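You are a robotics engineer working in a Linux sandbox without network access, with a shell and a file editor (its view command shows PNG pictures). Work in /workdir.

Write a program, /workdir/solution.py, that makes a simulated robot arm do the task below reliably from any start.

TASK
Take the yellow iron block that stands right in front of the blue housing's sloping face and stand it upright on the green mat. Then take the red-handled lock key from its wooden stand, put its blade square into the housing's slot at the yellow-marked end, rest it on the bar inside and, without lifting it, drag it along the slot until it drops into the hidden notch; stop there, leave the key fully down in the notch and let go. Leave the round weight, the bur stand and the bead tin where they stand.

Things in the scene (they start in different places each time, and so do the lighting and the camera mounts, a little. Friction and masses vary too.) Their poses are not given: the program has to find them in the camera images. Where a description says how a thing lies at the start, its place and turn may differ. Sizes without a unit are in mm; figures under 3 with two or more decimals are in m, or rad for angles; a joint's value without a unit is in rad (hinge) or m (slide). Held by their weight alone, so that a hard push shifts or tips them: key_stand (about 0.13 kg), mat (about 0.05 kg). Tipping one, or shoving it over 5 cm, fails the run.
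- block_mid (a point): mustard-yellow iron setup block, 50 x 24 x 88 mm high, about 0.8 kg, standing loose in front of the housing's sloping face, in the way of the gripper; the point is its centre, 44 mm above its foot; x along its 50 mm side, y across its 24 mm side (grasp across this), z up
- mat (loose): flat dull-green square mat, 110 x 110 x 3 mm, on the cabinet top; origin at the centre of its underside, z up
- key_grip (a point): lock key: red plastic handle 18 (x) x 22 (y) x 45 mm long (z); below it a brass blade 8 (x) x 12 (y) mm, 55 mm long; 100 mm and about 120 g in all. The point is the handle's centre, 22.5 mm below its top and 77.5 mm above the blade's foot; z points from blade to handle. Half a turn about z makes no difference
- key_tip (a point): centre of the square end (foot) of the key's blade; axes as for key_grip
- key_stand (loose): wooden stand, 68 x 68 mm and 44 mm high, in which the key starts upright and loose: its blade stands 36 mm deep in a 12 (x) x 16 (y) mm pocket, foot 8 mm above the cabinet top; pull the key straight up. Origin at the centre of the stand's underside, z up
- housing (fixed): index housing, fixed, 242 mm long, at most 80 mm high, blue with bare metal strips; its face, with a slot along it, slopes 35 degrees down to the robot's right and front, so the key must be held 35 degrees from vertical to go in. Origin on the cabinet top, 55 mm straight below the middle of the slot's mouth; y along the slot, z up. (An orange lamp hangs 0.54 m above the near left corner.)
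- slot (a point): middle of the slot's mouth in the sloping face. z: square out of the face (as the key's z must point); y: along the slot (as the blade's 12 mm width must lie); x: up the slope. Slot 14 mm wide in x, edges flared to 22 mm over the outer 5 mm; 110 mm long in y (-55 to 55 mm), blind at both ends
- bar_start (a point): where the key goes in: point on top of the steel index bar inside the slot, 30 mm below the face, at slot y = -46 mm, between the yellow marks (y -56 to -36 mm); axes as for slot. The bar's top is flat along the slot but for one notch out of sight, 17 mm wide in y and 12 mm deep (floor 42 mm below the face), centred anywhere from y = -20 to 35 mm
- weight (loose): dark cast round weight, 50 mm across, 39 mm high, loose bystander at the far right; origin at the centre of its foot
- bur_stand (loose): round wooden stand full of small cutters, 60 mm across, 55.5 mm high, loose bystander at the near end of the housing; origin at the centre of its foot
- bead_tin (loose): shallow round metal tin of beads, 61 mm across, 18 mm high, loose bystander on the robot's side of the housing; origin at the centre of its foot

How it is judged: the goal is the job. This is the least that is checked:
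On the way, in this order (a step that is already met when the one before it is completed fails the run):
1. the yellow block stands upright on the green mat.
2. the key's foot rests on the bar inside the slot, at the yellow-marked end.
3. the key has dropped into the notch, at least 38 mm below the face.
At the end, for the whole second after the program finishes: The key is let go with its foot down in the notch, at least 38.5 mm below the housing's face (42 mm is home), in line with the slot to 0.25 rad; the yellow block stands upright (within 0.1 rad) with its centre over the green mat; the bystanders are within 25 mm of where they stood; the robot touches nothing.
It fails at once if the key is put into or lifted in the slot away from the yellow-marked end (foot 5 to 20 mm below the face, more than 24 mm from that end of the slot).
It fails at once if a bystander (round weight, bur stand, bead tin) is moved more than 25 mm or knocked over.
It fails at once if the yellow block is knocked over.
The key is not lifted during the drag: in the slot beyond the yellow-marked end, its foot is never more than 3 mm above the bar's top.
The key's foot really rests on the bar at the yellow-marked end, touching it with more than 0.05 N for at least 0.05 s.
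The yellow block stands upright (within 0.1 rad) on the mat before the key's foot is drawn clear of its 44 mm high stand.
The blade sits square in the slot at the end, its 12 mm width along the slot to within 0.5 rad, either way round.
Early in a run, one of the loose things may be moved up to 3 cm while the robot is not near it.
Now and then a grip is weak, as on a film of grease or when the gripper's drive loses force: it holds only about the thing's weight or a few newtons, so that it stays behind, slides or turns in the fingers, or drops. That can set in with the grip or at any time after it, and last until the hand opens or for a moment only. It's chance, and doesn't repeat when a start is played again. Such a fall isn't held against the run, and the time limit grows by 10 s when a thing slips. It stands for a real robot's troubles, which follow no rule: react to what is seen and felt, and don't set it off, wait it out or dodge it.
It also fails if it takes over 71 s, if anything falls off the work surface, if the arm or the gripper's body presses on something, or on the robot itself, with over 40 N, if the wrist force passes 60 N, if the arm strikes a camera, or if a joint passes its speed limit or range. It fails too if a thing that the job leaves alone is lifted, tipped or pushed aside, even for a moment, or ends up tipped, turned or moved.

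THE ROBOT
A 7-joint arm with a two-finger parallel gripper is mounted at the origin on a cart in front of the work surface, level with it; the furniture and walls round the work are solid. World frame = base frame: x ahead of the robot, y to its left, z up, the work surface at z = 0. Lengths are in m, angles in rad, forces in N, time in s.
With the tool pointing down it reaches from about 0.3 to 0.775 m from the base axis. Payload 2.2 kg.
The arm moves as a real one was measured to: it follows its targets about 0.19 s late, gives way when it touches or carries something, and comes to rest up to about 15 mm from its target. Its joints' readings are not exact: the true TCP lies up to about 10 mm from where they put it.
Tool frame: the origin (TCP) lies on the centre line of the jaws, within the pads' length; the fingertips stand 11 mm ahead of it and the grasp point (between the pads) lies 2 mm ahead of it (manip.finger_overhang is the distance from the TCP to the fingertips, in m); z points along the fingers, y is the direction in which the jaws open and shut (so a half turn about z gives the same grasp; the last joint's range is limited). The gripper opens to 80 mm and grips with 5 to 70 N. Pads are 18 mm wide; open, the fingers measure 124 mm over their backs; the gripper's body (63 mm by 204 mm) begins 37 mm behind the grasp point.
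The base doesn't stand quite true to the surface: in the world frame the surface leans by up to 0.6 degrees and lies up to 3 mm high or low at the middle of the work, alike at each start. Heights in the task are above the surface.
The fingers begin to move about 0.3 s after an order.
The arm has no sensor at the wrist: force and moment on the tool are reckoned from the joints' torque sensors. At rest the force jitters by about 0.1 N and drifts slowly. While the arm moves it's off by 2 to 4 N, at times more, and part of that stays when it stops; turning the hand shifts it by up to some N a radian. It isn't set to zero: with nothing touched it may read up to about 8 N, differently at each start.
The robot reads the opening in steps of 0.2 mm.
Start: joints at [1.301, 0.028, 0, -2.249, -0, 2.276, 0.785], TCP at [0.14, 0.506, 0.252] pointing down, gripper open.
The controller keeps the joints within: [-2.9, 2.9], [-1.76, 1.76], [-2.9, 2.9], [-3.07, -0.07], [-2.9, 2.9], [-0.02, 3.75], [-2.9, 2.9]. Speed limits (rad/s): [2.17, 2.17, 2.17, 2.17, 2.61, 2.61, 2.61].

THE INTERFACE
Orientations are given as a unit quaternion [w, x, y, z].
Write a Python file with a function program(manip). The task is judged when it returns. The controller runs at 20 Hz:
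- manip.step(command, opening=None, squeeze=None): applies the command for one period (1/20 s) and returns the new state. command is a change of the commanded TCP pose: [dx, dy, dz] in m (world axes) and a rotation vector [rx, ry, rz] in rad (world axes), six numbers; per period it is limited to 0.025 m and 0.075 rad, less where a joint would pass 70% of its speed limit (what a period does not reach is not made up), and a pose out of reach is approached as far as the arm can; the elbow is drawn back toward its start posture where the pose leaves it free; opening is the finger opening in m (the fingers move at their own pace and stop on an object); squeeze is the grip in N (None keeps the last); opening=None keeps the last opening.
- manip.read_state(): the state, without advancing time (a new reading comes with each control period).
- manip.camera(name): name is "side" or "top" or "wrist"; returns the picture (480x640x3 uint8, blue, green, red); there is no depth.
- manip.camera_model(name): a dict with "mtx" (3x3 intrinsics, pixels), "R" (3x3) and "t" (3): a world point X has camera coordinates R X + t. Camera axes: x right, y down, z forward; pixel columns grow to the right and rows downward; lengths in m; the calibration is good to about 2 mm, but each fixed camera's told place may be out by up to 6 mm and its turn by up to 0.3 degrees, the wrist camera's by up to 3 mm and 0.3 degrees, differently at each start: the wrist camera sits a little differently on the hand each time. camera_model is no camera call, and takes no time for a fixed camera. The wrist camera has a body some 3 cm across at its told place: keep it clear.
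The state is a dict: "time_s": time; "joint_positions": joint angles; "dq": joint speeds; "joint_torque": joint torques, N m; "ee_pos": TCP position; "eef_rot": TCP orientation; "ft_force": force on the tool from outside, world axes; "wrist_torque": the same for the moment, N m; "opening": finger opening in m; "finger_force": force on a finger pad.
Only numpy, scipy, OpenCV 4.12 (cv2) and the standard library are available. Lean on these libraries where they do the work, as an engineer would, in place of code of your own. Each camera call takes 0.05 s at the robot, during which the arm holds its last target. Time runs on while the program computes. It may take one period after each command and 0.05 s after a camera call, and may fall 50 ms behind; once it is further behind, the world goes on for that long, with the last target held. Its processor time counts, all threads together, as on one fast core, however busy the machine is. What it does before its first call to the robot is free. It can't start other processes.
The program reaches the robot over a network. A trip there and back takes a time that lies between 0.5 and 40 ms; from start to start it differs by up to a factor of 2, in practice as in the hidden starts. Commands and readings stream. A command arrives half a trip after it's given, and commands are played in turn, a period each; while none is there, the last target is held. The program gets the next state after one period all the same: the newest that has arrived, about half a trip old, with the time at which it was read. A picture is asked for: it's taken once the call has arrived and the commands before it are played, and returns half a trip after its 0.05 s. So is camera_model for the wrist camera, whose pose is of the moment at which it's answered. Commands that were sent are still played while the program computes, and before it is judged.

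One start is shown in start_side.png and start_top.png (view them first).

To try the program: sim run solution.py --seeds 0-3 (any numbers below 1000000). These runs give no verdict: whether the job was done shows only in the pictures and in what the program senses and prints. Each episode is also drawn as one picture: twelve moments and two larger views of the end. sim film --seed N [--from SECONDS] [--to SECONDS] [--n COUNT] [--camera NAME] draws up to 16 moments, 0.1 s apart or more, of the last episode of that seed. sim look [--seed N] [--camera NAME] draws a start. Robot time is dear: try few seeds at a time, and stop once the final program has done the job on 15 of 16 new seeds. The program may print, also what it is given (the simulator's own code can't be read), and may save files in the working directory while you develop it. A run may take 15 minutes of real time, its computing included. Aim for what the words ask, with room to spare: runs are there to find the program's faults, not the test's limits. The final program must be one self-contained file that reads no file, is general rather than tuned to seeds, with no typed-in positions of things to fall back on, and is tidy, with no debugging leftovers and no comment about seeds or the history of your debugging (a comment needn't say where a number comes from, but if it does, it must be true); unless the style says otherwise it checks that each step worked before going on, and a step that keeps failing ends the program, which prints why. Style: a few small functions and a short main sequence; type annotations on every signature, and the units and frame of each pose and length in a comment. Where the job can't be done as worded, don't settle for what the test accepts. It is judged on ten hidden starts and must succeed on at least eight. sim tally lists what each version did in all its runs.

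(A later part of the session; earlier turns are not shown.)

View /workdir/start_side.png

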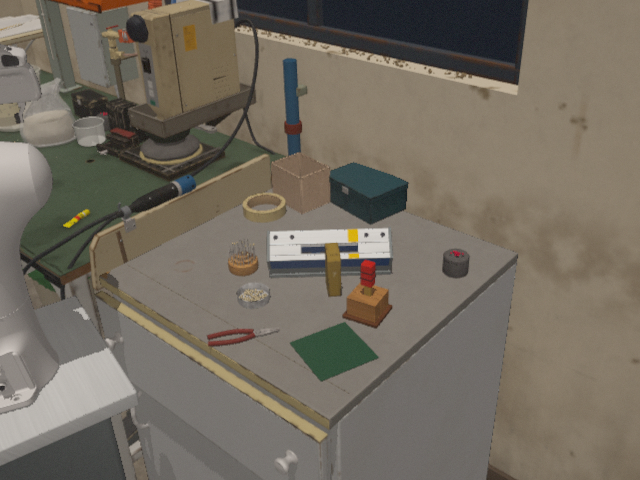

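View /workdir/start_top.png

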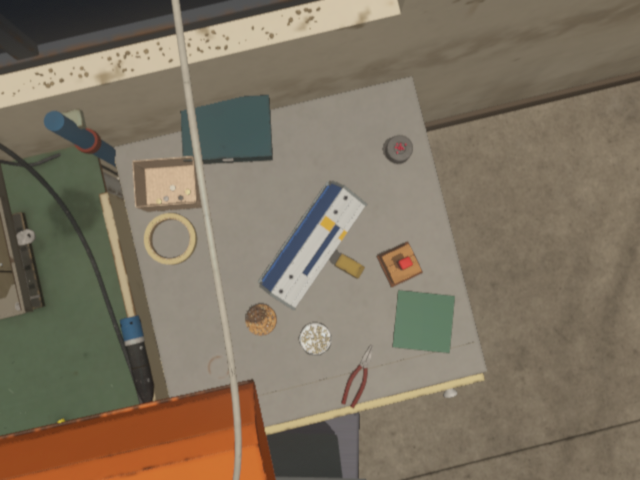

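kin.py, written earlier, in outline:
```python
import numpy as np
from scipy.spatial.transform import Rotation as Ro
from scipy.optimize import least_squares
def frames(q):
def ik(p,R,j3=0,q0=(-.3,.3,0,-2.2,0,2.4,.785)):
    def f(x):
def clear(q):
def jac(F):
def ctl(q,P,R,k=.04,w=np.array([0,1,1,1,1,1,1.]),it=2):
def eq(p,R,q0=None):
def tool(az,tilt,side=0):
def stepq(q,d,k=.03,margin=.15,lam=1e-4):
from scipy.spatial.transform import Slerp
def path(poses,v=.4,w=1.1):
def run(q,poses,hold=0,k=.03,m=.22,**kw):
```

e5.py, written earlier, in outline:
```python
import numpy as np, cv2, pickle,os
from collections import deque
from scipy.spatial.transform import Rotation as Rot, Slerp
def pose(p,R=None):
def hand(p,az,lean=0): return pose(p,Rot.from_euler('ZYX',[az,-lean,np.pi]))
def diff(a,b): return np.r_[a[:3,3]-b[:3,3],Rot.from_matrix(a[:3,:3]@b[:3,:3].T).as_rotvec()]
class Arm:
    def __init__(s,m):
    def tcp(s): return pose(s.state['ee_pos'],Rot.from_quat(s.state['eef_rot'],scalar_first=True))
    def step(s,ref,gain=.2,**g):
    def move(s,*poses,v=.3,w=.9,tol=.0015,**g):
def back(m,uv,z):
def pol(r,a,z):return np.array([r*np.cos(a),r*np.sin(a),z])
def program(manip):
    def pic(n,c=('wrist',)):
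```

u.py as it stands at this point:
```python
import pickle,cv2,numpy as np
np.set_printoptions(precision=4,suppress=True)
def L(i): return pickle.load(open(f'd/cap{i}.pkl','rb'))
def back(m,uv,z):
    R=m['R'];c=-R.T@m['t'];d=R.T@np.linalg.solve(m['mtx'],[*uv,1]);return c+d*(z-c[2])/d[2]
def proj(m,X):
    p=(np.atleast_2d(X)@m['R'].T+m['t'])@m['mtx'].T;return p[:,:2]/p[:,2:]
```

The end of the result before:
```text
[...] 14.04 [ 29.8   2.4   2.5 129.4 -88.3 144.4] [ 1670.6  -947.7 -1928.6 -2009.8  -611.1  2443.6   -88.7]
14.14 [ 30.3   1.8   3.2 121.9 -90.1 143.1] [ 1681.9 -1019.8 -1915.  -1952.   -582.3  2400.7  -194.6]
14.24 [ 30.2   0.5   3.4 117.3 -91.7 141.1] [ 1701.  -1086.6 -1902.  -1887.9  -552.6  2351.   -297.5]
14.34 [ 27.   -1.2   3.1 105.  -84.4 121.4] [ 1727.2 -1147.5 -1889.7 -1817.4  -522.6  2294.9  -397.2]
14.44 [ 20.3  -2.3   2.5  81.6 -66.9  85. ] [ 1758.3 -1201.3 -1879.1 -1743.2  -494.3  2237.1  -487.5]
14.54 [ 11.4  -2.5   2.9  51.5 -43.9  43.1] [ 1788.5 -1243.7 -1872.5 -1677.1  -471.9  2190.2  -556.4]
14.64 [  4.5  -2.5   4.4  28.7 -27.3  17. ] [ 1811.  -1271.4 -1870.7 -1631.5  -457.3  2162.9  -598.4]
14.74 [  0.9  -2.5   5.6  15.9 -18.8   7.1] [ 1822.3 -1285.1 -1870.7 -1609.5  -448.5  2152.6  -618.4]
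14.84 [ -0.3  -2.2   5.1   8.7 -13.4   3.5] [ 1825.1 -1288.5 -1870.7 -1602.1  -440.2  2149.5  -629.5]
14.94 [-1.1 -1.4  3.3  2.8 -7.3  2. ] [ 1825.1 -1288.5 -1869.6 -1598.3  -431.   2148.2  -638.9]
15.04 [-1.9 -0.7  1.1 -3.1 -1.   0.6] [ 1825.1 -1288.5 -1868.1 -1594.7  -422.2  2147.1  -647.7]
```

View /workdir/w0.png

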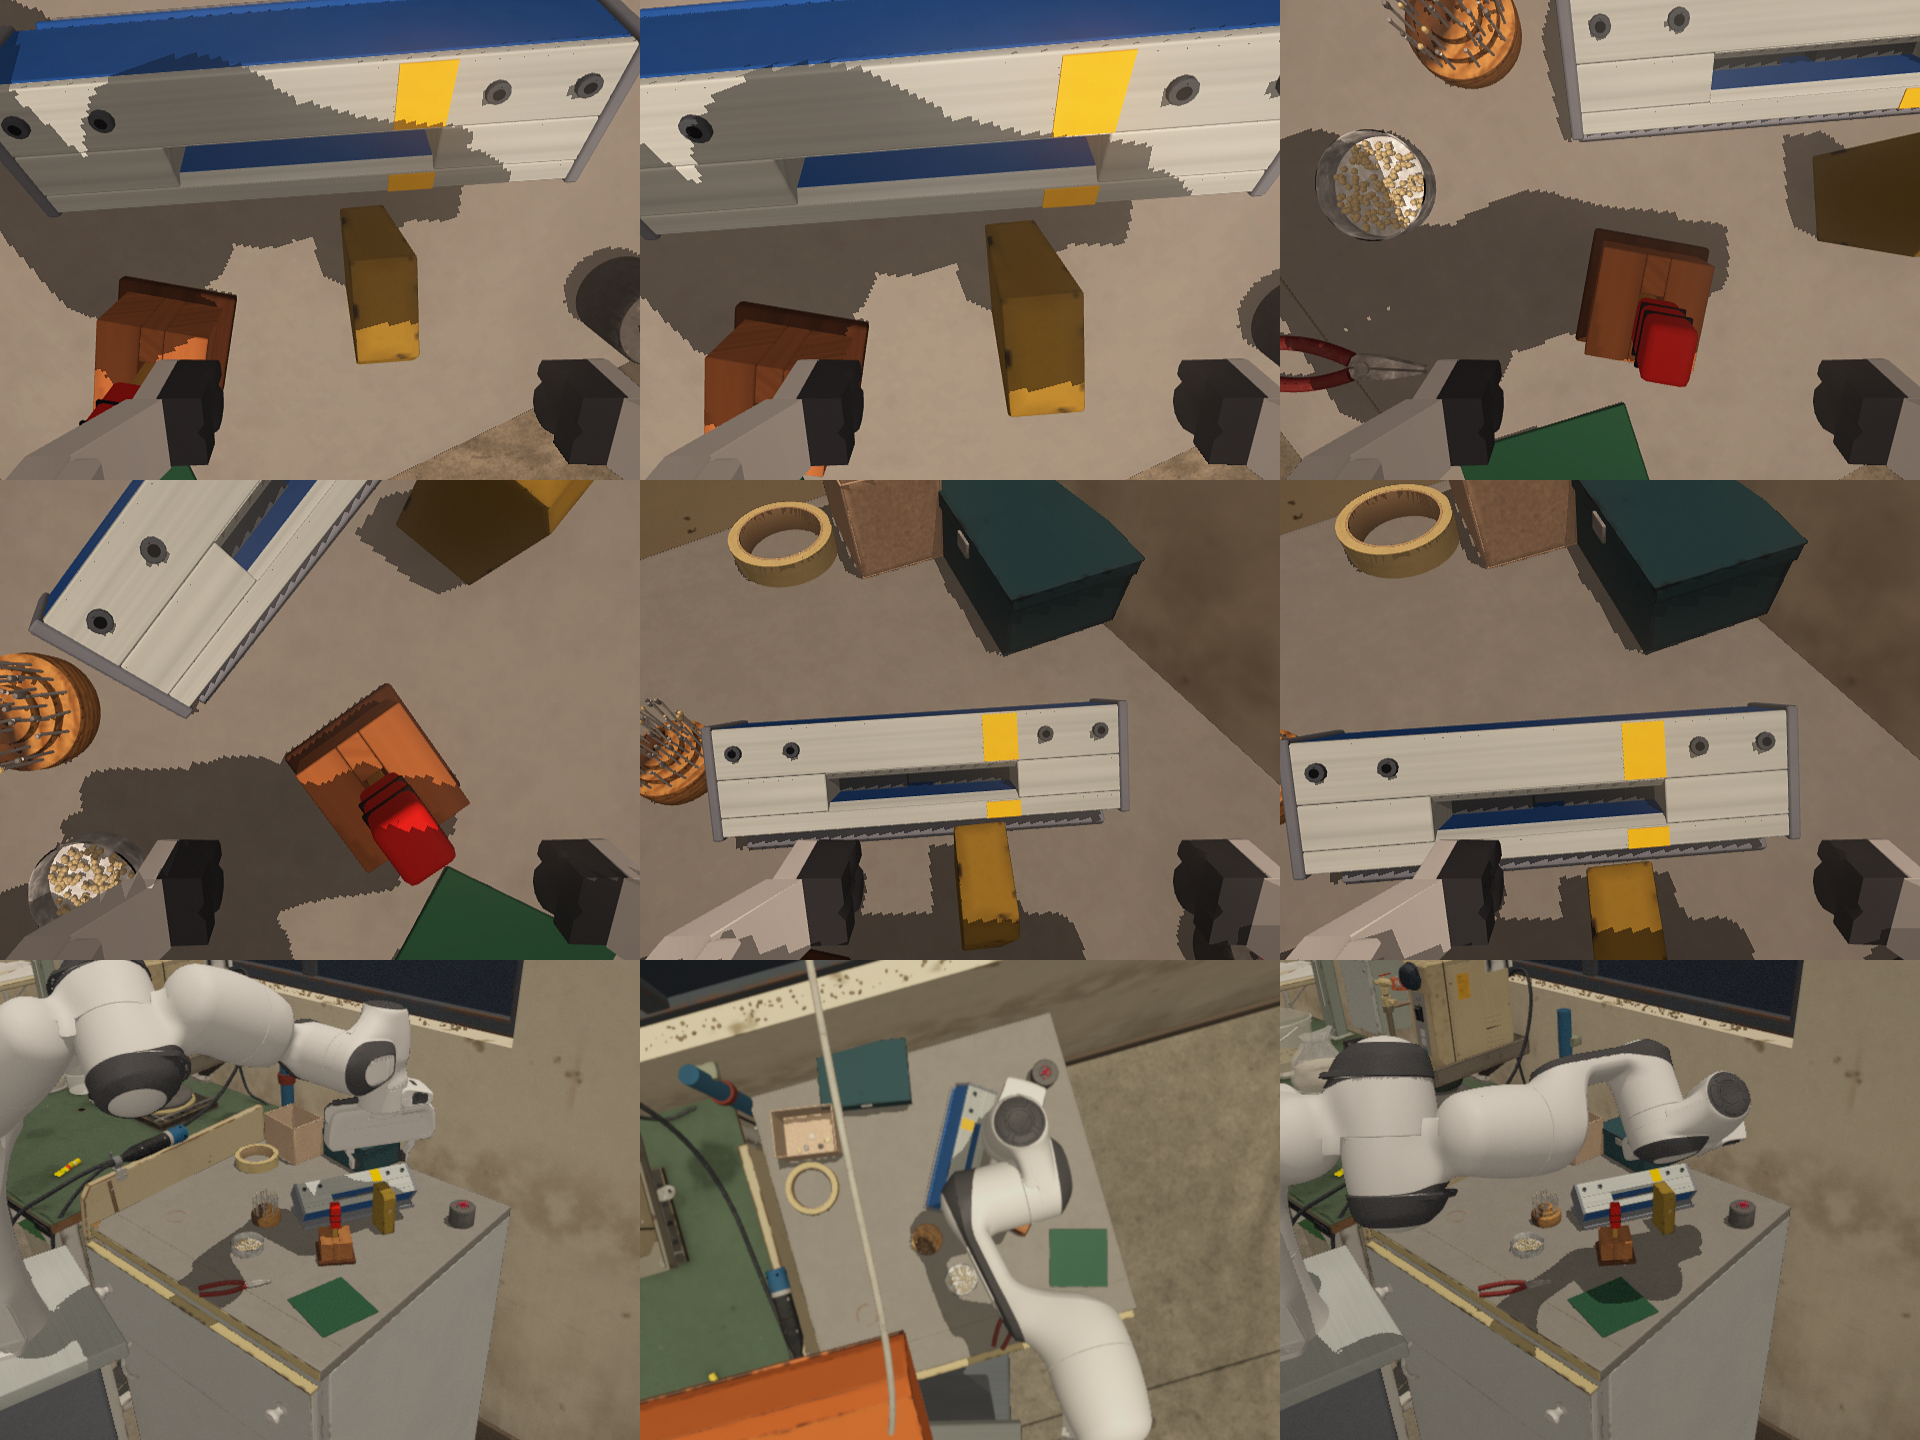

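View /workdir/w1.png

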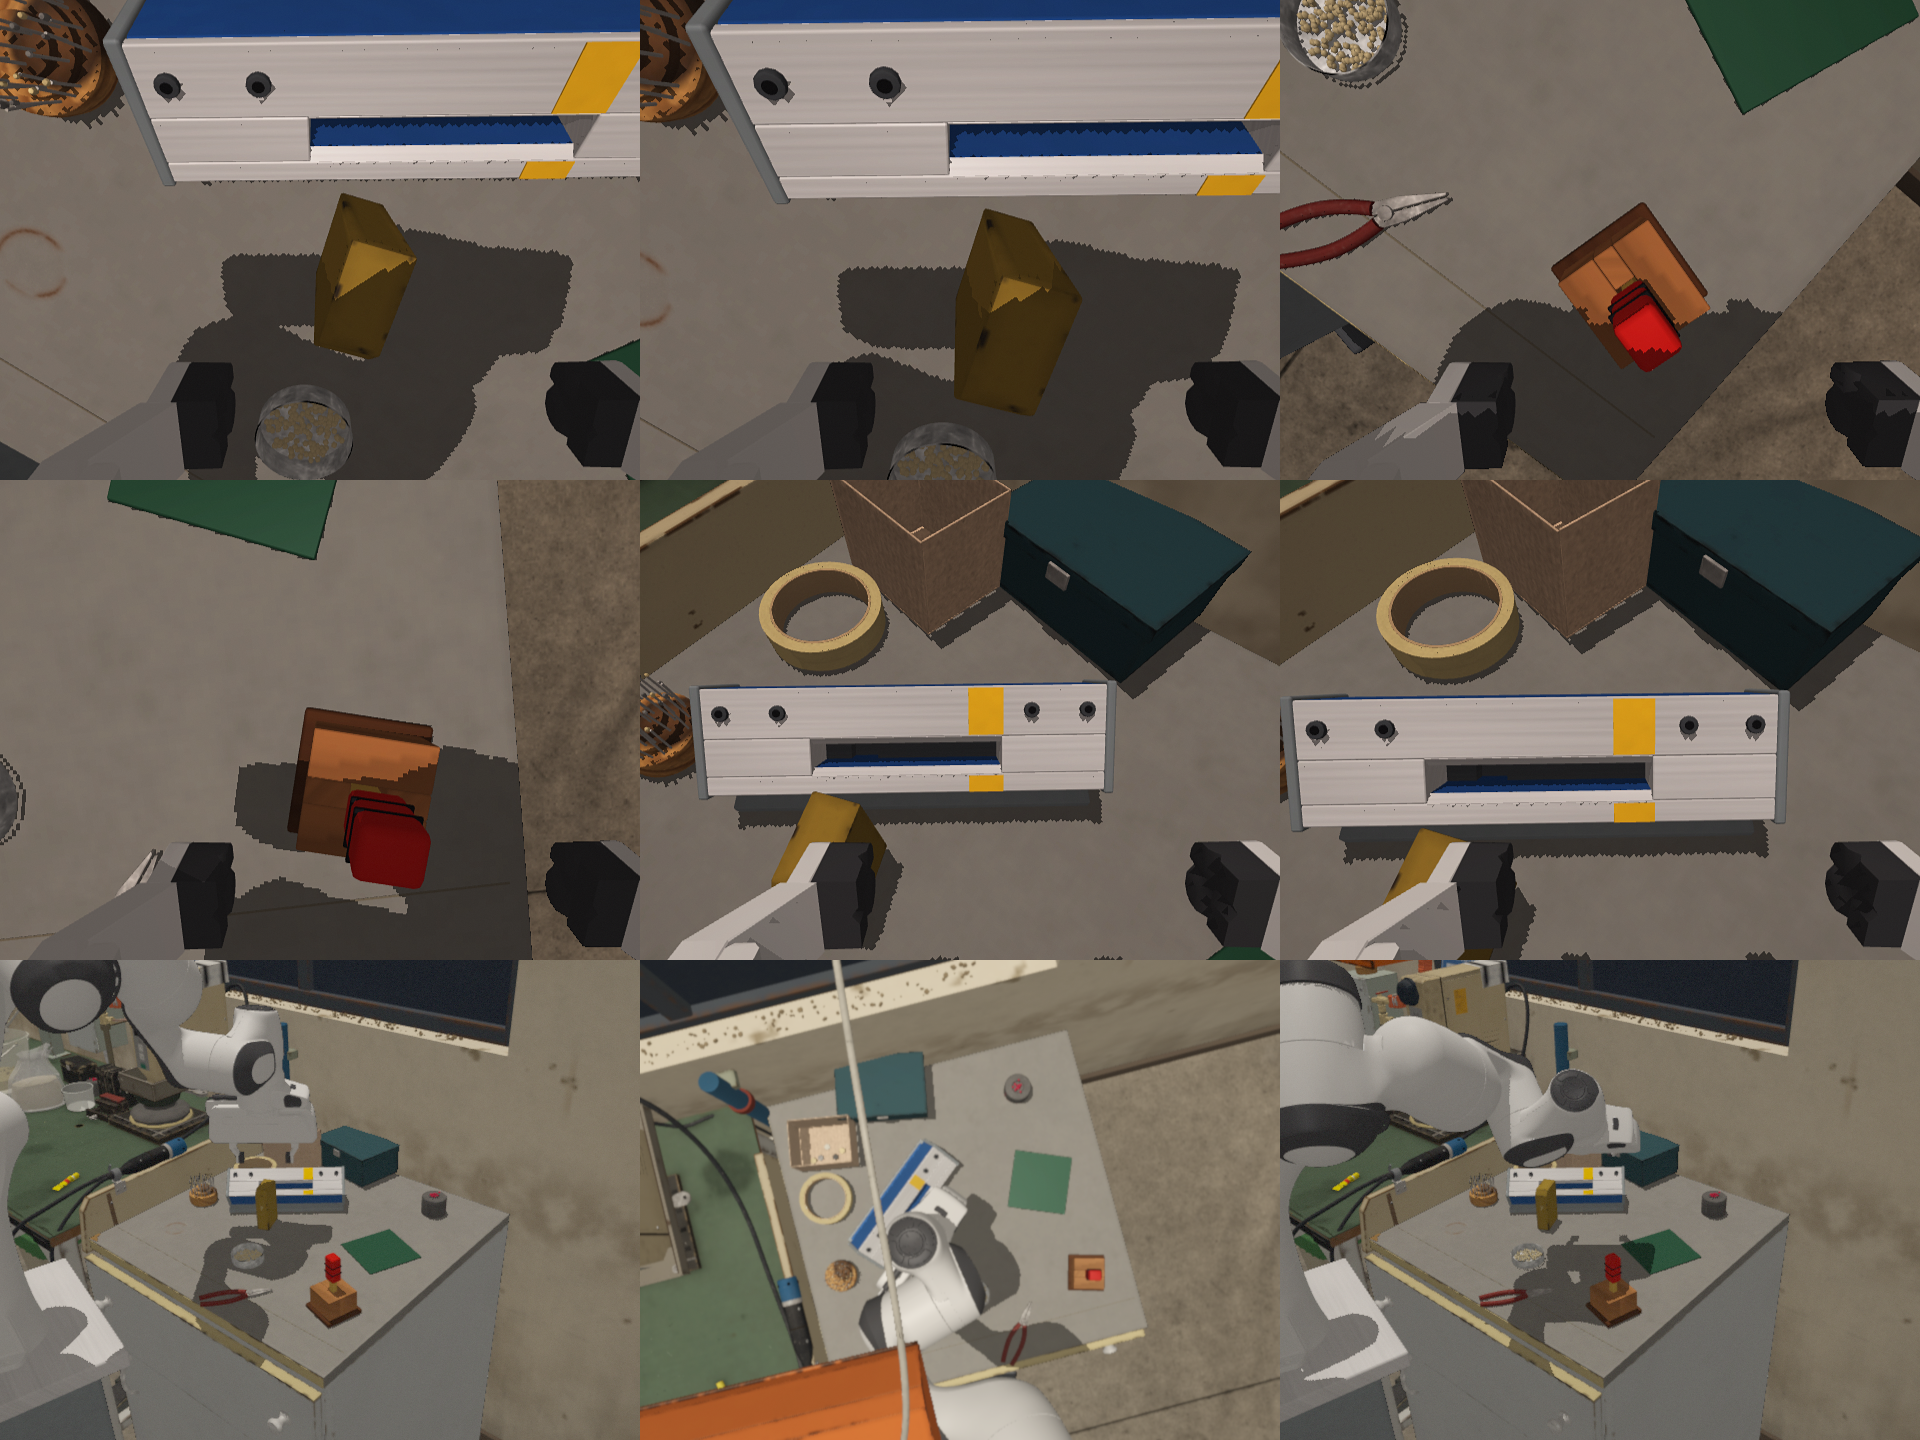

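```bash
cd /workdir; cat > idn.py <<'E'
from kin import *
import pickle
from e5 import diff,pose,hand
np.set_printoptions(precision=3,suppress=True,linewidth=200)
data=[]
for i in (0,1):
    p,log=pickle.load(open(f'd/look{i}.pkl','rb'))
    s0=p['start']['s'];T=lambda s:pose(s['ee_pos'],Ro.from_quat(s['eef_rot'],scalar_first=True))
    ref=T(s0);past=[ref]*7;s=s0;q=REST.copy();C=[];tt=[];Q=[]
    for st,r in log:
        E=np.array([diff(x,T(s)) for x in past[-7:-2]]);e=np.clip(0,E.min(0),E.max(0))
        q=stepq(q,diff(r,ref)+.2*e,.03,.22);ref=r;past.append(r);s=st;C.append(q);tt.append(st['time_s']);Q.append(st['joint_positions'])
    C,Q,tt=map(np.array,(C,Q,tt))
    V=np.gradient(Q,tt,axis=0);A=np.gradient(V,tt,axis=0)
    print(np.abs(C-Q)[-1])
    data.append((C,Q,V,A))
for j in range(7):
  for d in (0,1,2):
    X=[];y=[]
    for C,Q,V,A in data:
        e=np.roll(C,d,0)-Q;m=(np.abs(V[:,j])>.015);m[:100]=0
        X.append(np.c_[V[m,j],A[m,j],np.sign(V[m,j]),np.ones(m.sum())]);y.append(e[m,j])
    X=np.vstack(X);y=np.concatenate(y);c=np.linalg.lstsq(X,y,rcond=None)[0];print(j,d,c,np.std(X@c-y).round(4))
E
python3 idn.py
```

```text
[0.002 0.029 0.018 0.008 0.053 0.021 0.034]
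[0.011 0.016 0.001 0.017 0.084 0.017 0.08 ]
0 0 [ 0.179  0.024  0.018 -0.009] 0.0116
0 1 [ 0.146  0.016  0.016 -0.009] 0.0096
0 2 [ 0.107  0.01   0.014 -0.008] 0.0098
1 0 [0.241 0.033 0.028 0.005] 0.0132
1 1 [0.203 0.024 0.027 0.005] 0.0118
1 2 [0.163 0.015 0.026 0.006] 0.0112
2 0 [0.169 0.019 0.022 0.008] 0.0114
2 1 [0.141 0.012 0.02  0.008] 0.01
2 2 [0.103 0.006 0.019 0.008] 0.0098
3 0 [0.232 0.024 0.011 0.001] 0.0115
3 1 [0.194 0.015 0.011 0.   ] 0.0077
3 2 [0.151 0.007 0.011 0.   ] 0.0067
4 0 [0.151 0.008 0.04  0.005] 0.0146
4 1 [0.106 0.003 0.04  0.004] 0.0145
4 2 [ 0.058 -0.003  0.039  0.004] 0.0148
5 0 [0.188 0.018 0.025 0.   ] 0.012
5 1 [ 0.15   0.011  0.025 -0.   ] 0.0097
5 2 [ 0.106  0.004  0.025 -0.   ] 0.0089
6 0 [ 0.183  0.012  0.031 -0.008] 0.0126
6 1 [ 0.136  0.005  0.03  -0.008] 0.0122
6 2 [ 0.087 -0.002  0.029 -0.008] 0.0124
```

```bash
cd /workdir; cat > tune.py <<'E'
from kin import *
from e5 import diff,pose,hand
from multiprocessing import Pool
import itertools
np.set_printoptions(precision=1,suppress=True,linewidth=200)
tau=np.array([.146,.2,.14,.19,.11,.15,.136]);mm=np.array([.016,.024,.012,.015,.003,.011,.005]);dl=np.array([.016,.027,.02,.011,.04,.025,.03])
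def trial(a):
    kp,ki,lat=a
    T0=hand([.58,-.15,.18],1,.3);q=eq(T0[:3,3],T0[:3,:3],np.array([1.8,-.7,-2.1,-2.,-.6,2.3,.7]));qc=q.copy();v=np.zeros(7);pend=[qc]*lat
    ref=T0;past=[ref]*7;eprev=np.zeros(6);out=[]
    for tgt,vv in [(hand([.55,-.03,.15],.9),.3),(hand([.553,-.034,.07],1.1),.1),(hand([.553,-.034,.1],1.1),.1),(hand([.6,-.2,.1],1.1),.2),(hand([.6,-.2,.07],1.1),.05),(hand([.42,-.27,.16],.1,.2),.3),(hand([.42,-.27,.09],.1,.2),.1),(hand([.58,-.06,.15],1,.82),.3),(hand([.584,-.063,.14],1,.82),.05),(hand([.60,-.035,.10],1,.82),.04)]:
        P,R=path([(ref[:3,3],ref[:3,:3]),(tgt[:3,3],tgt[:3,:3])],vv,.9);es=[];lat_e=0
        for p,r in list(zip(P,R))+[(P[-1],R[-1])]*25:
            new=pose(p,Ro.from_matrix(r));T=frames(q)[-1]
            E=np.array([diff(x,T) for x in past[-6:-2]]);e=np.clip(0,E.min(0),E.max(0))
            qc=stepq(qc,diff(new,ref)+ki*e+kp*(e-eprev),.03,.22);eprev=e;ref=new;past.append(new);pend.append(qc);c=pend.pop(0)
            for k in range(10):
                f=c-q;h=.005;vn=(mm*v+h*f)/(mm+h*tau);fr=h*dl/(mm+h*tau);v=np.sign(vn)*np.maximum(abs(vn)-fr,0);q=q+h*v
            d=diff(ref,frames(q)[-1]);es.append(np.linalg.norm(d[:3]));lat_e=max(lat_e,np.linalg.norm(e[:3]))
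        out.append([np.max(es[-20:-15]),np.max(es[-15:-8]),np.max(es[-8:]),lat_e])
    return a,np.mean(out,0)*1000,np.max(out,0)*1000
with Pool(4) as p:
    for r in p.map(trial,list(itertools.product([0,.7,1.3,2,3],[.1,.2,.35],[1,2]))):print(*r)
E
python3 tune.py
```

```text
(0, 0.1, 1) [ 8.8  6.5  5.4 13.1] [14.1  9.5 10.7 23.7]
(0, 0.1, 2) [ 9.8  7.1  6.  14.1] [15.4 10.4 11.9 27.4]
(0, 0.2, 1) [ 6.9  6.8  7.5 11.6] [13.3 15.5 14.6 16.5]
(0, 0.2, 2) [11.8 14.  13.  17. ] [18.9 26.9 28.1 30. ]
(0, 0.35, 1) [16.9 17.7 17.5 22.4] [28.8 27.1 27.5 33.7]
(0, 0.35, 2) [143.6 143.4 161.5 196.8] [260.  231.5 255.  315.2]
(0.7, 0.1, 1) [ 6.1  3.9  3.2 10.2] [11.3  7.   7.5 17.3]
(0.7, 0.1, 2) [ 6.6  5.1  4.2 11.7] [12.5  9.5  9.5 20.1]
(0.7, 0.2, 1) [4.4 4.1 3.7 9.1] [10.4 10.4  8.8 13.9]
(0.7, 0.2, 2) [ 7.6  7.9  6.6 11.7] [12.3 16.9 16.5 21.9]
(0.7, 0.35, 1) [5.9 7.  5.1 8.9] [ 9.8 14.   7.1 14.7]
(0.7, 0.35, 2) [16.7 17.5 15.3 21.5] [35.7 36.5 25.1 37.9]
(1.3, 0.1, 1) [4.5 3.4 2.8 8.2] [ 9.5  5.8  6.  12.8]
(1.3, 0.1, 2) [ 5.5  5.6  4.5 10.6] [ 9.5 12.5  8.3 20.4]
(1.3, 0.2, 1) [4.2 4.3 3.4 7.5] [ 8.9  8.6  7.2 12.8]
(1.3, 0.2, 2) [ 7.3  7.9  5.4 10.8] [12.6 15.  10.3 18.1]
(1.3, 0.35, 1) [4.5 5.4 4.  7.8] [ 8.  11.   5.4 11.5]
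(1.3, 0.35, 2) [12.  12.2 11.3 15.1] [26.6 27.3 26.8 27.3]
(2, 0.1, 1) [3.9 3.9 2.8 7.2] [ 8.2  6.5  5.  12.9]
(2, 0.1, 2) [ 6.7  6.2  5.8 12.3] [14.  21.3 24.1 26.1]
(2, 0.2, 1) [4.3 4.7 2.8 6.5] [ 7.6  8.7  4.6 11.6]
(2, 0.2, 2) [ 9.5 10.2  8.6 15.2] [12.4 20.5 26.  28.8]
(2, 0.35, 1) [5.8 5.7 3.2 7.7] [11.  10.5  5.4 11. ]
(2, 0.35, 2) [63.9 62.6 78.2 89.4] [119.  106.4 124.2 126.7]
(3, 0.1, 1) [5.1 4.1 3.1 7.1] [ 7.8  7.2  5.4 12.2]
(3, 0.1, 2) [ 83.5  94.1 105.8 110.2] [253.3 261.3 278.5 278.5]
(3, 0.2, 1) [5.4 4.1 3.1 7.3] [ 8.1  7.6  5.7 12. ]
(3, 0.2, 2) [ 90.   87.9 106.8 119.4] [197.3 199.2 218.  218. ]
(3, 0.35, 1) [ 9.4  8.5  7.8 14.1] [38.6 37.7 32.3 40.2]
(3, 0.35, 2) [ 67.9  86.3  80.1 107.6] [101.5 131.3 136.5 174.1]
```

```bash
cd /workdir; python3 - <<'E'
s=open('tune.py').read()
s=s.replace("kp,ki,lat=a","ff,eps,nd,ki,lat=a")
s=s.replace("qc=stepq(qc,diff(new,ref)+ki*e+kp*(e-eprev),.03,.22);eprev=e;","J=jac(frames(q));Ji=np.linalg.pinv(J);u=Ji@diff(new,T)+nd*(np.eye(7)-Ji@J)@(W*(REST-q));o=J@(ff*dl*np.clip(u/(eps*dl),-1,1));qc=stepq(qc,diff(new,ref)+ki*e+o-eprev,.03,.22);eprev=o;")
s=s.replace("[0,.7,1.3,2,3],[.1,.2,.35],[1,2]","[.7,.9],[.1,.3],[0,.03,.1],[0,.06],[1,2]")
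open('tune2.py','w').write(s)
E
python3 tune2.py
```

```text
(0.7, 0.1, 0, 0, 1) [4.3 3.8 3.5 6.4] [ 6.7  7.   5.6 11.7]
(0.7, 0.1, 0, 0, 2) [5.1 4.2 3.9 7.2] [ 9.3  7.8  6.2 10.7]
(0.7, 0.1, 0, 0.06, 1) [4.2 4.2 2.3 6.4] [ 7.9  7.8  4.6 10.6]
(0.7, 0.1, 0, 0.06, 2) [5.4 4.5 4.2 7.1] [ 8.2  7.9  7.9 10.7]
(0.7, 0.1, 0.03, 0, 1) [3.7 3.1 2.9 5.6] [6.1 5.1 4.  8.1]
(0.7, 0.1, 0.03, 0, 2) [4.7 3.3 2.8 6.5] [7.9 5.6 4.2 8.9]
(0.7, 0.1, 0.03, 0.06, 1) [3.8 3.2 2.2 5.5] [5.2 5.  3.5 8. ]
(0.7, 0.1, 0.03, 0.06, 2) [4.8 3.4 3.2 6.5] [7.8 7.6 7.3 9.1]
(0.7, 0.1, 0.1, 0, 1) [4.4 3.  2.7 5.6] [7.7 5.6 5.6 8.3]
(0.7, 0.1, 0.1, 0, 2) [5.  2.8 2.6 6.3] [8.3 4.9 4.9 8.8]
(0.7, 0.1, 0.1, 0.06, 1) [4.4 3.1 2.3 5.3] [6.3 4.8 4.  8.1]
(0.7, 0.1, 0.1, 0.06, 2) [4.8 3.5 2.6 6.2] [8.2 6.1 5.6 8.7]
(0.7, 0.3, 0, 0, 1) [4.3 4.  3.  6. ] [6.7 6.4 5.3 9. ]
(0.7, 0.3, 0, 0, 2) [5.1 4.3 3.8 7. ] [ 7.9  8.4  5.  10.1]
(0.7, 0.3, 0, 0.06, 1) [4.2 4.3 2.7 6.5] [7.1 7.1 3.6 9.3]
(0.7, 0.3, 0, 0.06, 2) [5.3 4.6 4.2 7.3] [ 8.3  8.5  7.7 10.6]
(0.7, 0.3, 0.03, 0, 1) [4.3 3.7 2.9 5.8] [6.7 6.2 5.5 8.3]
(0.7, 0.3, 0.03, 0, 2) [4.9 3.7 3.3 6.7] [7.8 6.3 5.2 9.3]
(0.7, 0.3, 0.03, 0.06, 1) [4.1 3.9 2.6 6.2] [5.4 5.8 3.4 8.2]
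(0.7, 0.3, 0.03, 0.06, 2) [5.3 4.2 4.  7.1] [8.  7.3 7.3 9.9]
(0.7, 0.3, 0.1, 0, 1) [4.4 3.1 2.8 5.7] [7.2 6.8 6.1 8.5]
(0.7, 0.3, 0.1, 0, 2) [5.  3.1 2.9 6.4] [8.3 6.4 6.  8.8]
(0.7, 0.3, 0.1, 0.06, 1) [4.3 3.2 2.3 5.5] [6.1 5.  3.2 8.1]
(0.7, 0.3, 0.1, 0.06, 2) [4.8 3.5 3.2 6.4] [7.9 7.  6.9 9.5]
(0.9, 0.1, 0, 0, 1) [4.4 4.3 3.8 6.9] [ 6.5  7.8  5.8 12.1]
(0.9, 0.1, 0, 0, 2) [3.8 3.9 3.7 5.9] [7.8 7.8 6.5 8.2]
(0.9, 0.1, 0, 0.06, 1) [3.  3.1 2.3 4.7] [6.9 6.4 5.3 7.2]
(0.9, 0.1, 0, 0.06, 2) [4.  3.8 3.4 5.3] [7.7 8.9 8.2 8.9]
(0.9, 0.1, 0.03, 0, 1) [3.2 3.1 2.6 5.5] [ 6.   6.2  5.  12.8]
(0.9, 0.1, 0.03, 0, 2) [4.  3.3 2.9 5.9] [7.8 7.9 6.4 9.4]
(0.9, 0.1, 0.03, 0.06, 1) [2.5 2.6 1.6 4.3] [5.9 6.3 2.6 6.3]
(0.9, 0.1, 0.03, 0.06, 2) [3.7 3.4 2.8 4.9] [8.4 8.8 8.3 8.8]
(0.9, 0.1, 0.1, 0, 1) [3.8 2.1 2.1 4.9] [7.4 5.2 5.6 8.8]
(0.9, 0.1, 0.1, 0, 2) [4.1 2.  1.7 5.1] [8.1 3.8 3.8 8.1]
(0.9, 0.1, 0.1, 0.06, 1) [2.7 1.7 1.3 3.9] [5.1 3.7 2.1 6.6]
(0.9, 0.1, 0.1, 0.06, 2) [3.6 2.5 2.1 4.4] [8.3 7.4 6.4 8.3]
(0.9, 0.3, 0, 0, 1) [3.5 3.4 2.6 5.2] [6.7 5.9 3.9 8.6]
(0.9, 0.3, 0, 0, 2) [4.1 3.4 3.1 6.6] [ 8.5  7.9  6.8 11.6]
(0.9, 0.3, 0, 0.06, 1) [3.3 3.4 2.7 4.6] [7.5 6.3 3.9 8.1]
(0.9, 0.3, 0, 0.06, 2) [4.3 4.2 3.9 5.6] [7.5 8.6 8.2 8.6]
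(0.9, 0.3, 0.03, 0, 1) [3.2 3.2 2.6 5.3] [6.6 5.4 4.2 9.3]
(0.9, 0.3, 0.03, 0, 2) [4.  3.  3.  5.8] [7.8 7.  5.9 8.9]
(0.9, 0.3, 0.03, 0.06, 1) [2.9 3.1 2.4 4.5] [5.3 6.  3.  7.1]
(0.9, 0.3, 0.03, 0.06, 2) [4.1 3.5 3.5 5.1] [8.  8.3 8.  8.3]
(0.9, 0.3, 0.1, 0, 1) [3.8 2.3 2.3 5. ] [6.8 4.7 5.8 8.6]
(0.9, 0.3, 0.1, 0, 2) [3.8 2.1 1.9 5.1] [7.9 3.1 4.1 8.1]
(0.9, 0.3, 0.1, 0.06, 1) [3.1 2.3 1.9 4.1] [5.6 3.2 2.5 6.7]
(0.9, 0.3, 0.1, 0.06, 2) [3.8 2.9 2.6 4.5] [8.2 7.8 7.5 8.2]
```

```bash
cd /workdir; cat > g.py <<'E'
from u import *
from scipy.optimize import least_squares
from scipy.spatial.transform import Rotation as Ro
p0,_=pickle.load(open('d/look0.pkl','rb'));p1,_=pickle.load(open('d/look1.pkl','rb'))
ims=[p1['slot2']['wrist'][190:370,280:440],p0['key2']['wrist'][260:440,330:490],p1['key2']['wrist'][260:440,310:470],p1['block']['wrist'][185:365,290:450]]
im2=[p1['block']['side'][190:280,230:310],p0['block']['side'][200:290,320:400],p1['block']['side'][270:360,295:375],p0['start']['top'][140:230,320:400]]
cv2.imwrite('t.png',np.vstack([np.hstack([cv2.resize(i,None,fx=3,fy=3,interpolation=cv2.INTER_CUBIC) for i in ims]),np.hstack([cv2.resize(i,None,fx=6,fy=6,interpolation=cv2.INTER_CUBIC) for i in im2])]))
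for p in (p0,p1):
  for n in ('slot','slot2','block'):
    h=cv2.cvtColor(p[n]['wrist'],cv2.COLOR_BGR2HSV);m=cv2.inRange(h,(17,150,25),(32,255,255))
    cs=cv2.findContours(m,cv2.RETR_EXTERNAL,cv2.CHAIN_APPROX_NONE)[0]
    for c in cs:
        if cv2.contourArea(c)>200:
            k=np.zeros_like(m);cv2.drawContours(k,[c],0,1,-1)
            print(n,cv2.approxPolyDP(c,3,True)[:8,0].tolist(),np.percentile(h[k>0],[2,50,98],axis=0).T.tolist())
E
python3 g.py
```

View /workdir/t.png

```text
slot [[363, 342], [314, 348], [323, 469], [358, 466], [379, 456]] [[17.0, 18.0, 19.0], [177.46, 197.0, 202.0], [48.0, 142.0, 153.0]]
slot [[380, 320], [347, 322], [347, 337], [380, 335]] [[19.0, 22.0, 22.0], [164.0, 221.0, 228.0], [166.36, 233.0, 241.0]]
slot [[376, 233], [342, 235], [345, 281], [378, 278]] [[21.0, 22.0, 22.0], [173.56, 212.0, 221.0], [216.56, 232.0, 236.0]]
slot2 [[370, 382], [307, 389], [310, 436], [317, 449], [313, 457], [314, 479], [387, 479]] [[17.0, 18.0, 19.0], [188.0, 197.0, 203.0], [63.0, 135.0, 152.0]]
slot2 [[388, 346], [348, 349], [349, 368], [389, 365]] [[19.0, 22.0, 22.0], [168.0, 223.0, 230.0], [162.44, 232.0, 240.0]]
slot2 [[383, 241], [341, 244], [345, 299], [386, 296]] [[21.0, 22.0, 22.0], [180.0, 214.0, 222.01999999999998], [217.0, 231.0, 235.0]]
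block [[341, 209], [341, 223], [344, 215], [347, 218], [345, 226], [341, 226], [357, 362], [412, 359]] [[16.0, 17.0, 19.0], [158.0, 178.0, 192.0], [63.0, 96.0, 186.0]]
block [[435, 173], [389, 175], [388, 191], [430, 188]] [[17.0, 18.0, 19.0], [167.0, 205.0, 213.0], [126.96000000000001, 148.0, 152.0]]
block [[459, 59], [400, 64], [393, 129], [445, 126]] [[18.0, 22.0, 22.0], [191.0, 207.0, 212.0], [153.0, 244.0, 247.0]]
slot [[172, 313], [132, 398], [132, 406], [146, 401], [171, 361], [229, 361], [233, 366], [231, 388]] [[18.0, 19.0, 20.0], [168.0, 189.0, 198.0], [50.0, 129.0, 140.0]]
slot [[329, 296], [329, 311], [362, 311], [362, 295]] [[19.0, 20.0, 21.0], [178.0, 227.0, 235.0], [140.0, 208.0, 216.0]]
slot [[362, 207], [328, 208], [329, 254], [362, 253]] [[20.0, 20.0, 21.0], [202.96, 226.0, 235.0], [207.0, 213.0, 217.0]]
slot2 [[178, 479], [208, 479], [212, 469], [185, 470]] [[18.0, 19.0, 20.0], [155.12, 186.0, 202.91999999999996], [48.0, 52.0, 54.0]]
slot2 [[185, 361], [140, 349], [103, 423], [146, 401], [169, 362]] [[18.0, 19.0, 20.0], [165.0, 190.0, 200.0], [94.66, 130.0, 139.0]]
slot2 [[334, 323], [334, 342], [374, 341], [374, 323]] [[19.0, 20.0, 20.0], [179.0, 227.0, 241.0], [185.0, 206.0, 215.0]]
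slot2 [[374, 218], [333, 219], [334, 274], [374, 273]] [[20.0, 20.0, 21.0], [201.34, 226.0, 234.0], [205.0, 212.0, 216.0]]
block [[341, 194], [316, 272], [314, 343], [370, 358], [381, 350], [416, 258], [381, 205]] [[18.0, 19.0, 20.0], [170.0, 186.0, 195.0], [51.0, 65.0, 143.0]]
block [[574, 161], [527, 162], [519, 178], [562, 178]] [[19.0, 20.0, 20.0], [186.0, 227.0, 236.0], [154.96, 203.0, 207.0]]
block [[639, 41], [587, 42], [551, 113], [605, 112], [639, 58]] [[20.0, 20.0, 20.0], [223.0, 227.0, 235.0], [190.0, 201.0, 204.0]]
```

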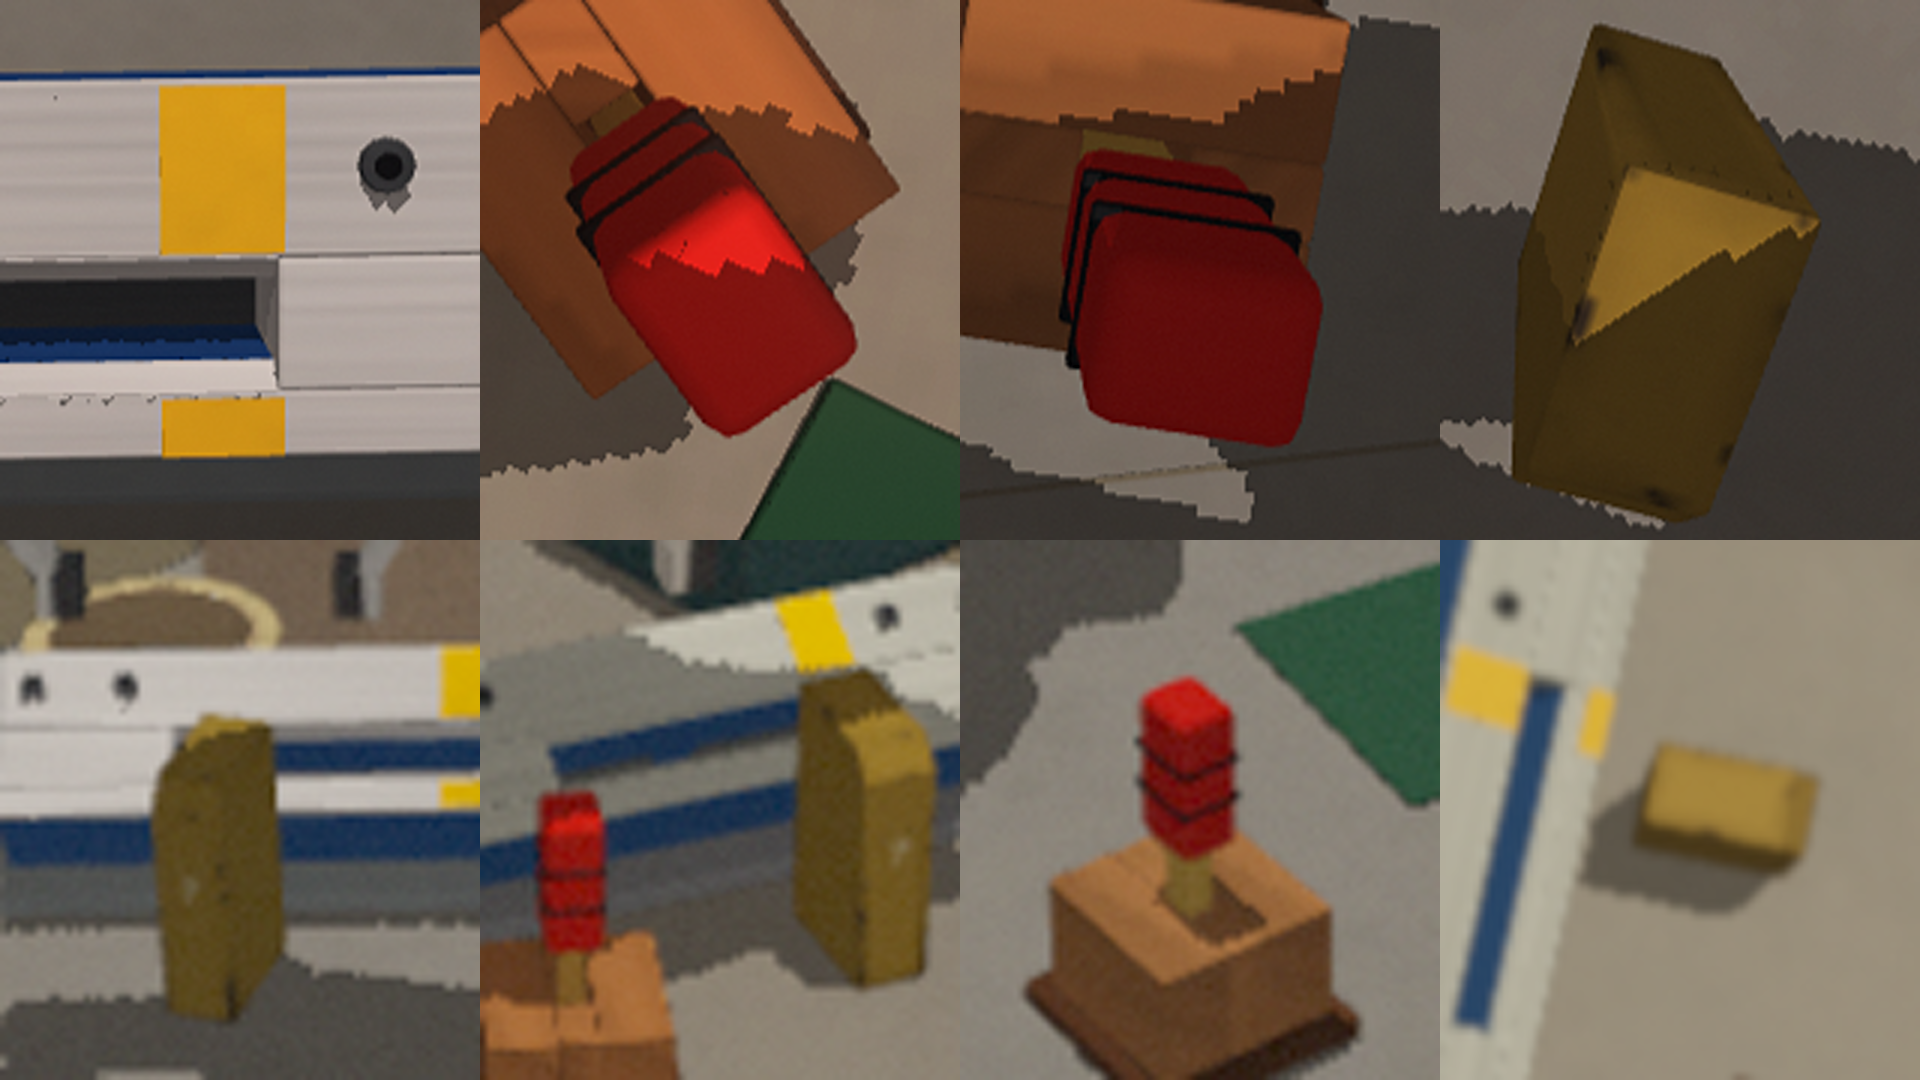

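```bash
cd /workdir; cat > vis.py <<'E'
import itertools, cv2, numpy as np
from scipy.optimize import least_squares
from scipy.spatial.transform import Rotation as Rot
def pose(p=(0,0,0),**turns):
    T=np.eye(4);T[:3,3]=p
    for ax,a in turns.items():T[:3,:3]=T[:3,:3]@Rot.from_euler(ax,a).as_matrix()
    return T
def box(x,y,z): return np.array(list(itertools.product(x,y,z)))/1000
def place(T,P): return P@T[:3,:3].T+T[:3,3]
COL=dict(yellow=[((16,125,25),(32,255,255))],red=[((0,150,35),(4,255,255)),((174,150,35),(180,255,255))],green=[((45,35,15),(82,255,255))],blue=[((100,90,30),(122,255,255))])
class View:
    def __init__(s,img,m):
        s.img=img;s.hsv=cv2.cvtColor(img,cv2.COLOR_BGR2HSV);s.P=m['mtx']@np.c_[m['R'],m['t']];s.eye=-m['R'].T@m['t']
    def project(s,X):
        p=X@s.P[:,:3].T+s.P[:,3];return p[:,:2]/p[:,2:]
    def mask(s,c): return np.bitwise_or.reduce([cv2.inRange(s.hsv,*r) for r in COL[c]])
    def hull(s,X): return cv2.convexHull(s.project(X).astype(np.float32))[:,0]
    def outline(s,c,solids,grow,close=3):
        near=np.zeros(s.hsv.shape[:2],np.uint8)
        for X in solids:cv2.fillConvexPoly(near,s.hull(X).astype(np.int32),255)
        m=cv2.morphologyEx(s.mask(c),cv2.MORPH_CLOSE,np.ones((close,close),np.uint8))
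        out=[]
        for k in cv2.findContours(m,cv2.RETR_EXTERNAL,cv2.CHAIN_APPROX_NONE)[0]:
            f=cv2.drawContours(np.zeros_like(m),[k],0,255,-1) if len(k)>20 else None
            if f is not None and cv2.countNonZero(f&near)>.3*cv2.countNonZero(f):out.append(k[:,0])
        return np.vstack(out).astype(float)
def gap(h,pts):
    e=np.roll(h,-1,0)-h;n=np.c_[e[:,1],-e[:,0]]/np.linalg.norm(e,axis=1)[:,None]
    return (pts@n.T-(h*n).sum(1)).max(1)+.5
def hullf(v,X):
    p=v.project(X);return p[cv2.convexHull(p.astype(np.float32),returnPoints=False)[:,0]]
def resid(v,solids,pts):
    g=np.array([gap(hullf(v,X),pts) for X in solids]);return g.min(0)
E
cat > g.py <<'E'
from u import *
from vis import *
np.set_printoptions(precision=2,suppress=True)
P=[pickle.load(open(f'd/look{i}.pkl','rb'))[0] for i in (0,1)]
V=lambda p,n,c='wrist':View(p[n][c],p[n][c+'_m'])
def show(v,S,pts):
    im=v.img.copy()
    for X in S:cv2.polylines(im,[(hullf(v,X)*16).astype(np.int32)],True,(255,255,0),1,cv2.LINE_AA,4)
    return im
ims=[]
for p,(bx,az,kx,mk) in zip(P,[((.666,-.132),1.25,(.542,-.152),(.655,-.073)),((.521,.032),.94,(.467,-.266),(.583,.061))]):
  for n in ('block','block2'):
    v=V(p,n);blk=lambda c,d:np.vstack([box((-25,25),(-12,12),(0,88-d)),box((-25+c,25),(-12,12),(88,))])
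    S=lambda x:[place(pose(x[:3]/1000,z=x[3]),blk(10,10))]
    x0=np.r_[np.array(bx)*1000,0,az,10,10];pts=v.outline('yellow',S(x0),0)
    r=least_squares(lambda x:resid(v,S(x),pts),x0,loss='soft_l1',x_scale=[1,1,1,.02,1,1]);print(n,r.x,np.abs(r.fun).mean());ims.append(show(v,S(r.x),pts))
  for n in ('key','key2'):
    v=V(p,n);hd=lambda c:np.vstack([box((-9,9),(-11+c,11-c),(-22.5+c,22.5-c)),box((-9+c,9-c),(-11,11),(-22.5+c,22.5-c)),box((-9+c,9-c),(-11+c,11-c),(-22.5,22.5))])
    S=lambda x:[place(pose(x[:3]/1000,z=x[3]),hd(x[4]))]
    R=[]
    for y in np.arange(4)*np.pi/4:
        x0=np.r_[np.array(kx)*1000,85.5,y,2];pts=v.outline('red',S(x0),0,7)
        r=least_squares(lambda x:resid(v,S(x),pts),x0,loss='soft_l1',x_scale=[1,1,1,.05,1]);print(n,r.x,np.abs(r.fun).mean());R.append(r)
    ims.append(show(v,S(min(R,key=lambda r:r.cost).x),pts))
  for n in ('slot','slot2'):
    v=V(p,n)
    S=lambda x:[place(pose(x[:3]/1000,z=x[3],y=-np.radians(35)),b) for b in (box((x[4],x[5]),(-56,-36),(0,)),box((-x[4],-x[6]),(-56,-36),(0,)))]
    x0=np.r_[np.array(mk)*1000,55,az,11.5,38,21];pts=v.outline('yellow',[place(pose(x0[:3]/1000,z=az,y=-.61),box((-25,45),(-66,-26),(0,)))],0)
    r=least_squares(lambda x:resid(v,S(x),pts),x0,loss='soft_l1',x_scale=[1,1,1,.05,1,1,1]);print(n,r.x,np.abs(r.fun).mean());ims.append(show(v,S(r.x),pts))
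g=lambda L,n:np.vstack([np.hstack(L[k:k+n]) for k in range(0,len(L),n)])
cv2.imwrite('t.png',g([i[160:460,230:530] for i in ims],6))
E
python3 g.py
```

View /workdir/t.png

```text
block [ 667.2  -151.     -2.02    1.33   10.     10.  ] 0.31604385545115776
block2 [ 671.3  -148.65    0.44    1.34   10.     10.  ] 0.40404714483172777
key [ 546.08 -162.77   82.5    -0.5     1.67] 0.3571604754150311
key [ 544.36 -145.81  130.69    0.43    9.  ] 2.0827853587493665
key [ 545.71 -163.68   80.52    1.4     0.  ] 2.6633346467296284
key [ 546.08 -162.77   82.5     2.64    1.67] 0.3571605020333753
key2 [ 544.34 -160.21   85.7    -0.51    2.36] 0.46533075798661294
key2 [ 540.49 -164.97   74.08    0.9    -0.  ] 3.979586131755803
key2 [ 550.27 -151.72  115.5     1.93    8.76] 2.8182623246513288
key2 [ 544.34 -160.21   85.7     2.63    2.36] 0.4653308210681278
slot [652.48 -83.86  52.59   1.32  11.83  38.8   21.87] 0.2510262179226365
slot2 [655.44 -82.76  54.5    1.32  11.77  38.72  21.75] 0.2536648549882071
block [517.75  25.15   2.38   0.65  10.    10.  ] 0.3181474578466378
block2 [517.48  27.3    1.78   0.66  10.    10.  ] 0.34710347179712603
key [ 460.79 -272.01   77.56   -0.01    1.41] 0.8065483644286249
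key [ 460.79 -272.01   77.56   -0.01    1.41] 0.8065484566911106
key [ 460.62 -272.46   79.48    1.41    1.84] 3.4879187344092726
key [ 465.47 -258.44  123.31    2.5     9.  ] 2.7847863638439283
key2 [ 461.83 -270.83   83.61   -0.01    1.86] 0.40520636967624707
key2 [ 461.83 -270.83   83.61   -0.01    1.86] 0.40520636694836354
key2 [ 462.56 -270.46   85.96    1.18    2.31] 3.2709802574610705
key2 [ 461.81 -270.84   83.56    3.13    1.84] 0.40558857659061404
slot [577.83  54.33  62.16   0.96  11.49  38.31  21.41] 0.1319703355083354
slot2 [579.92  55.67  58.46   0.96  11.75  38.92  21.55] 0.16137897966129272
```

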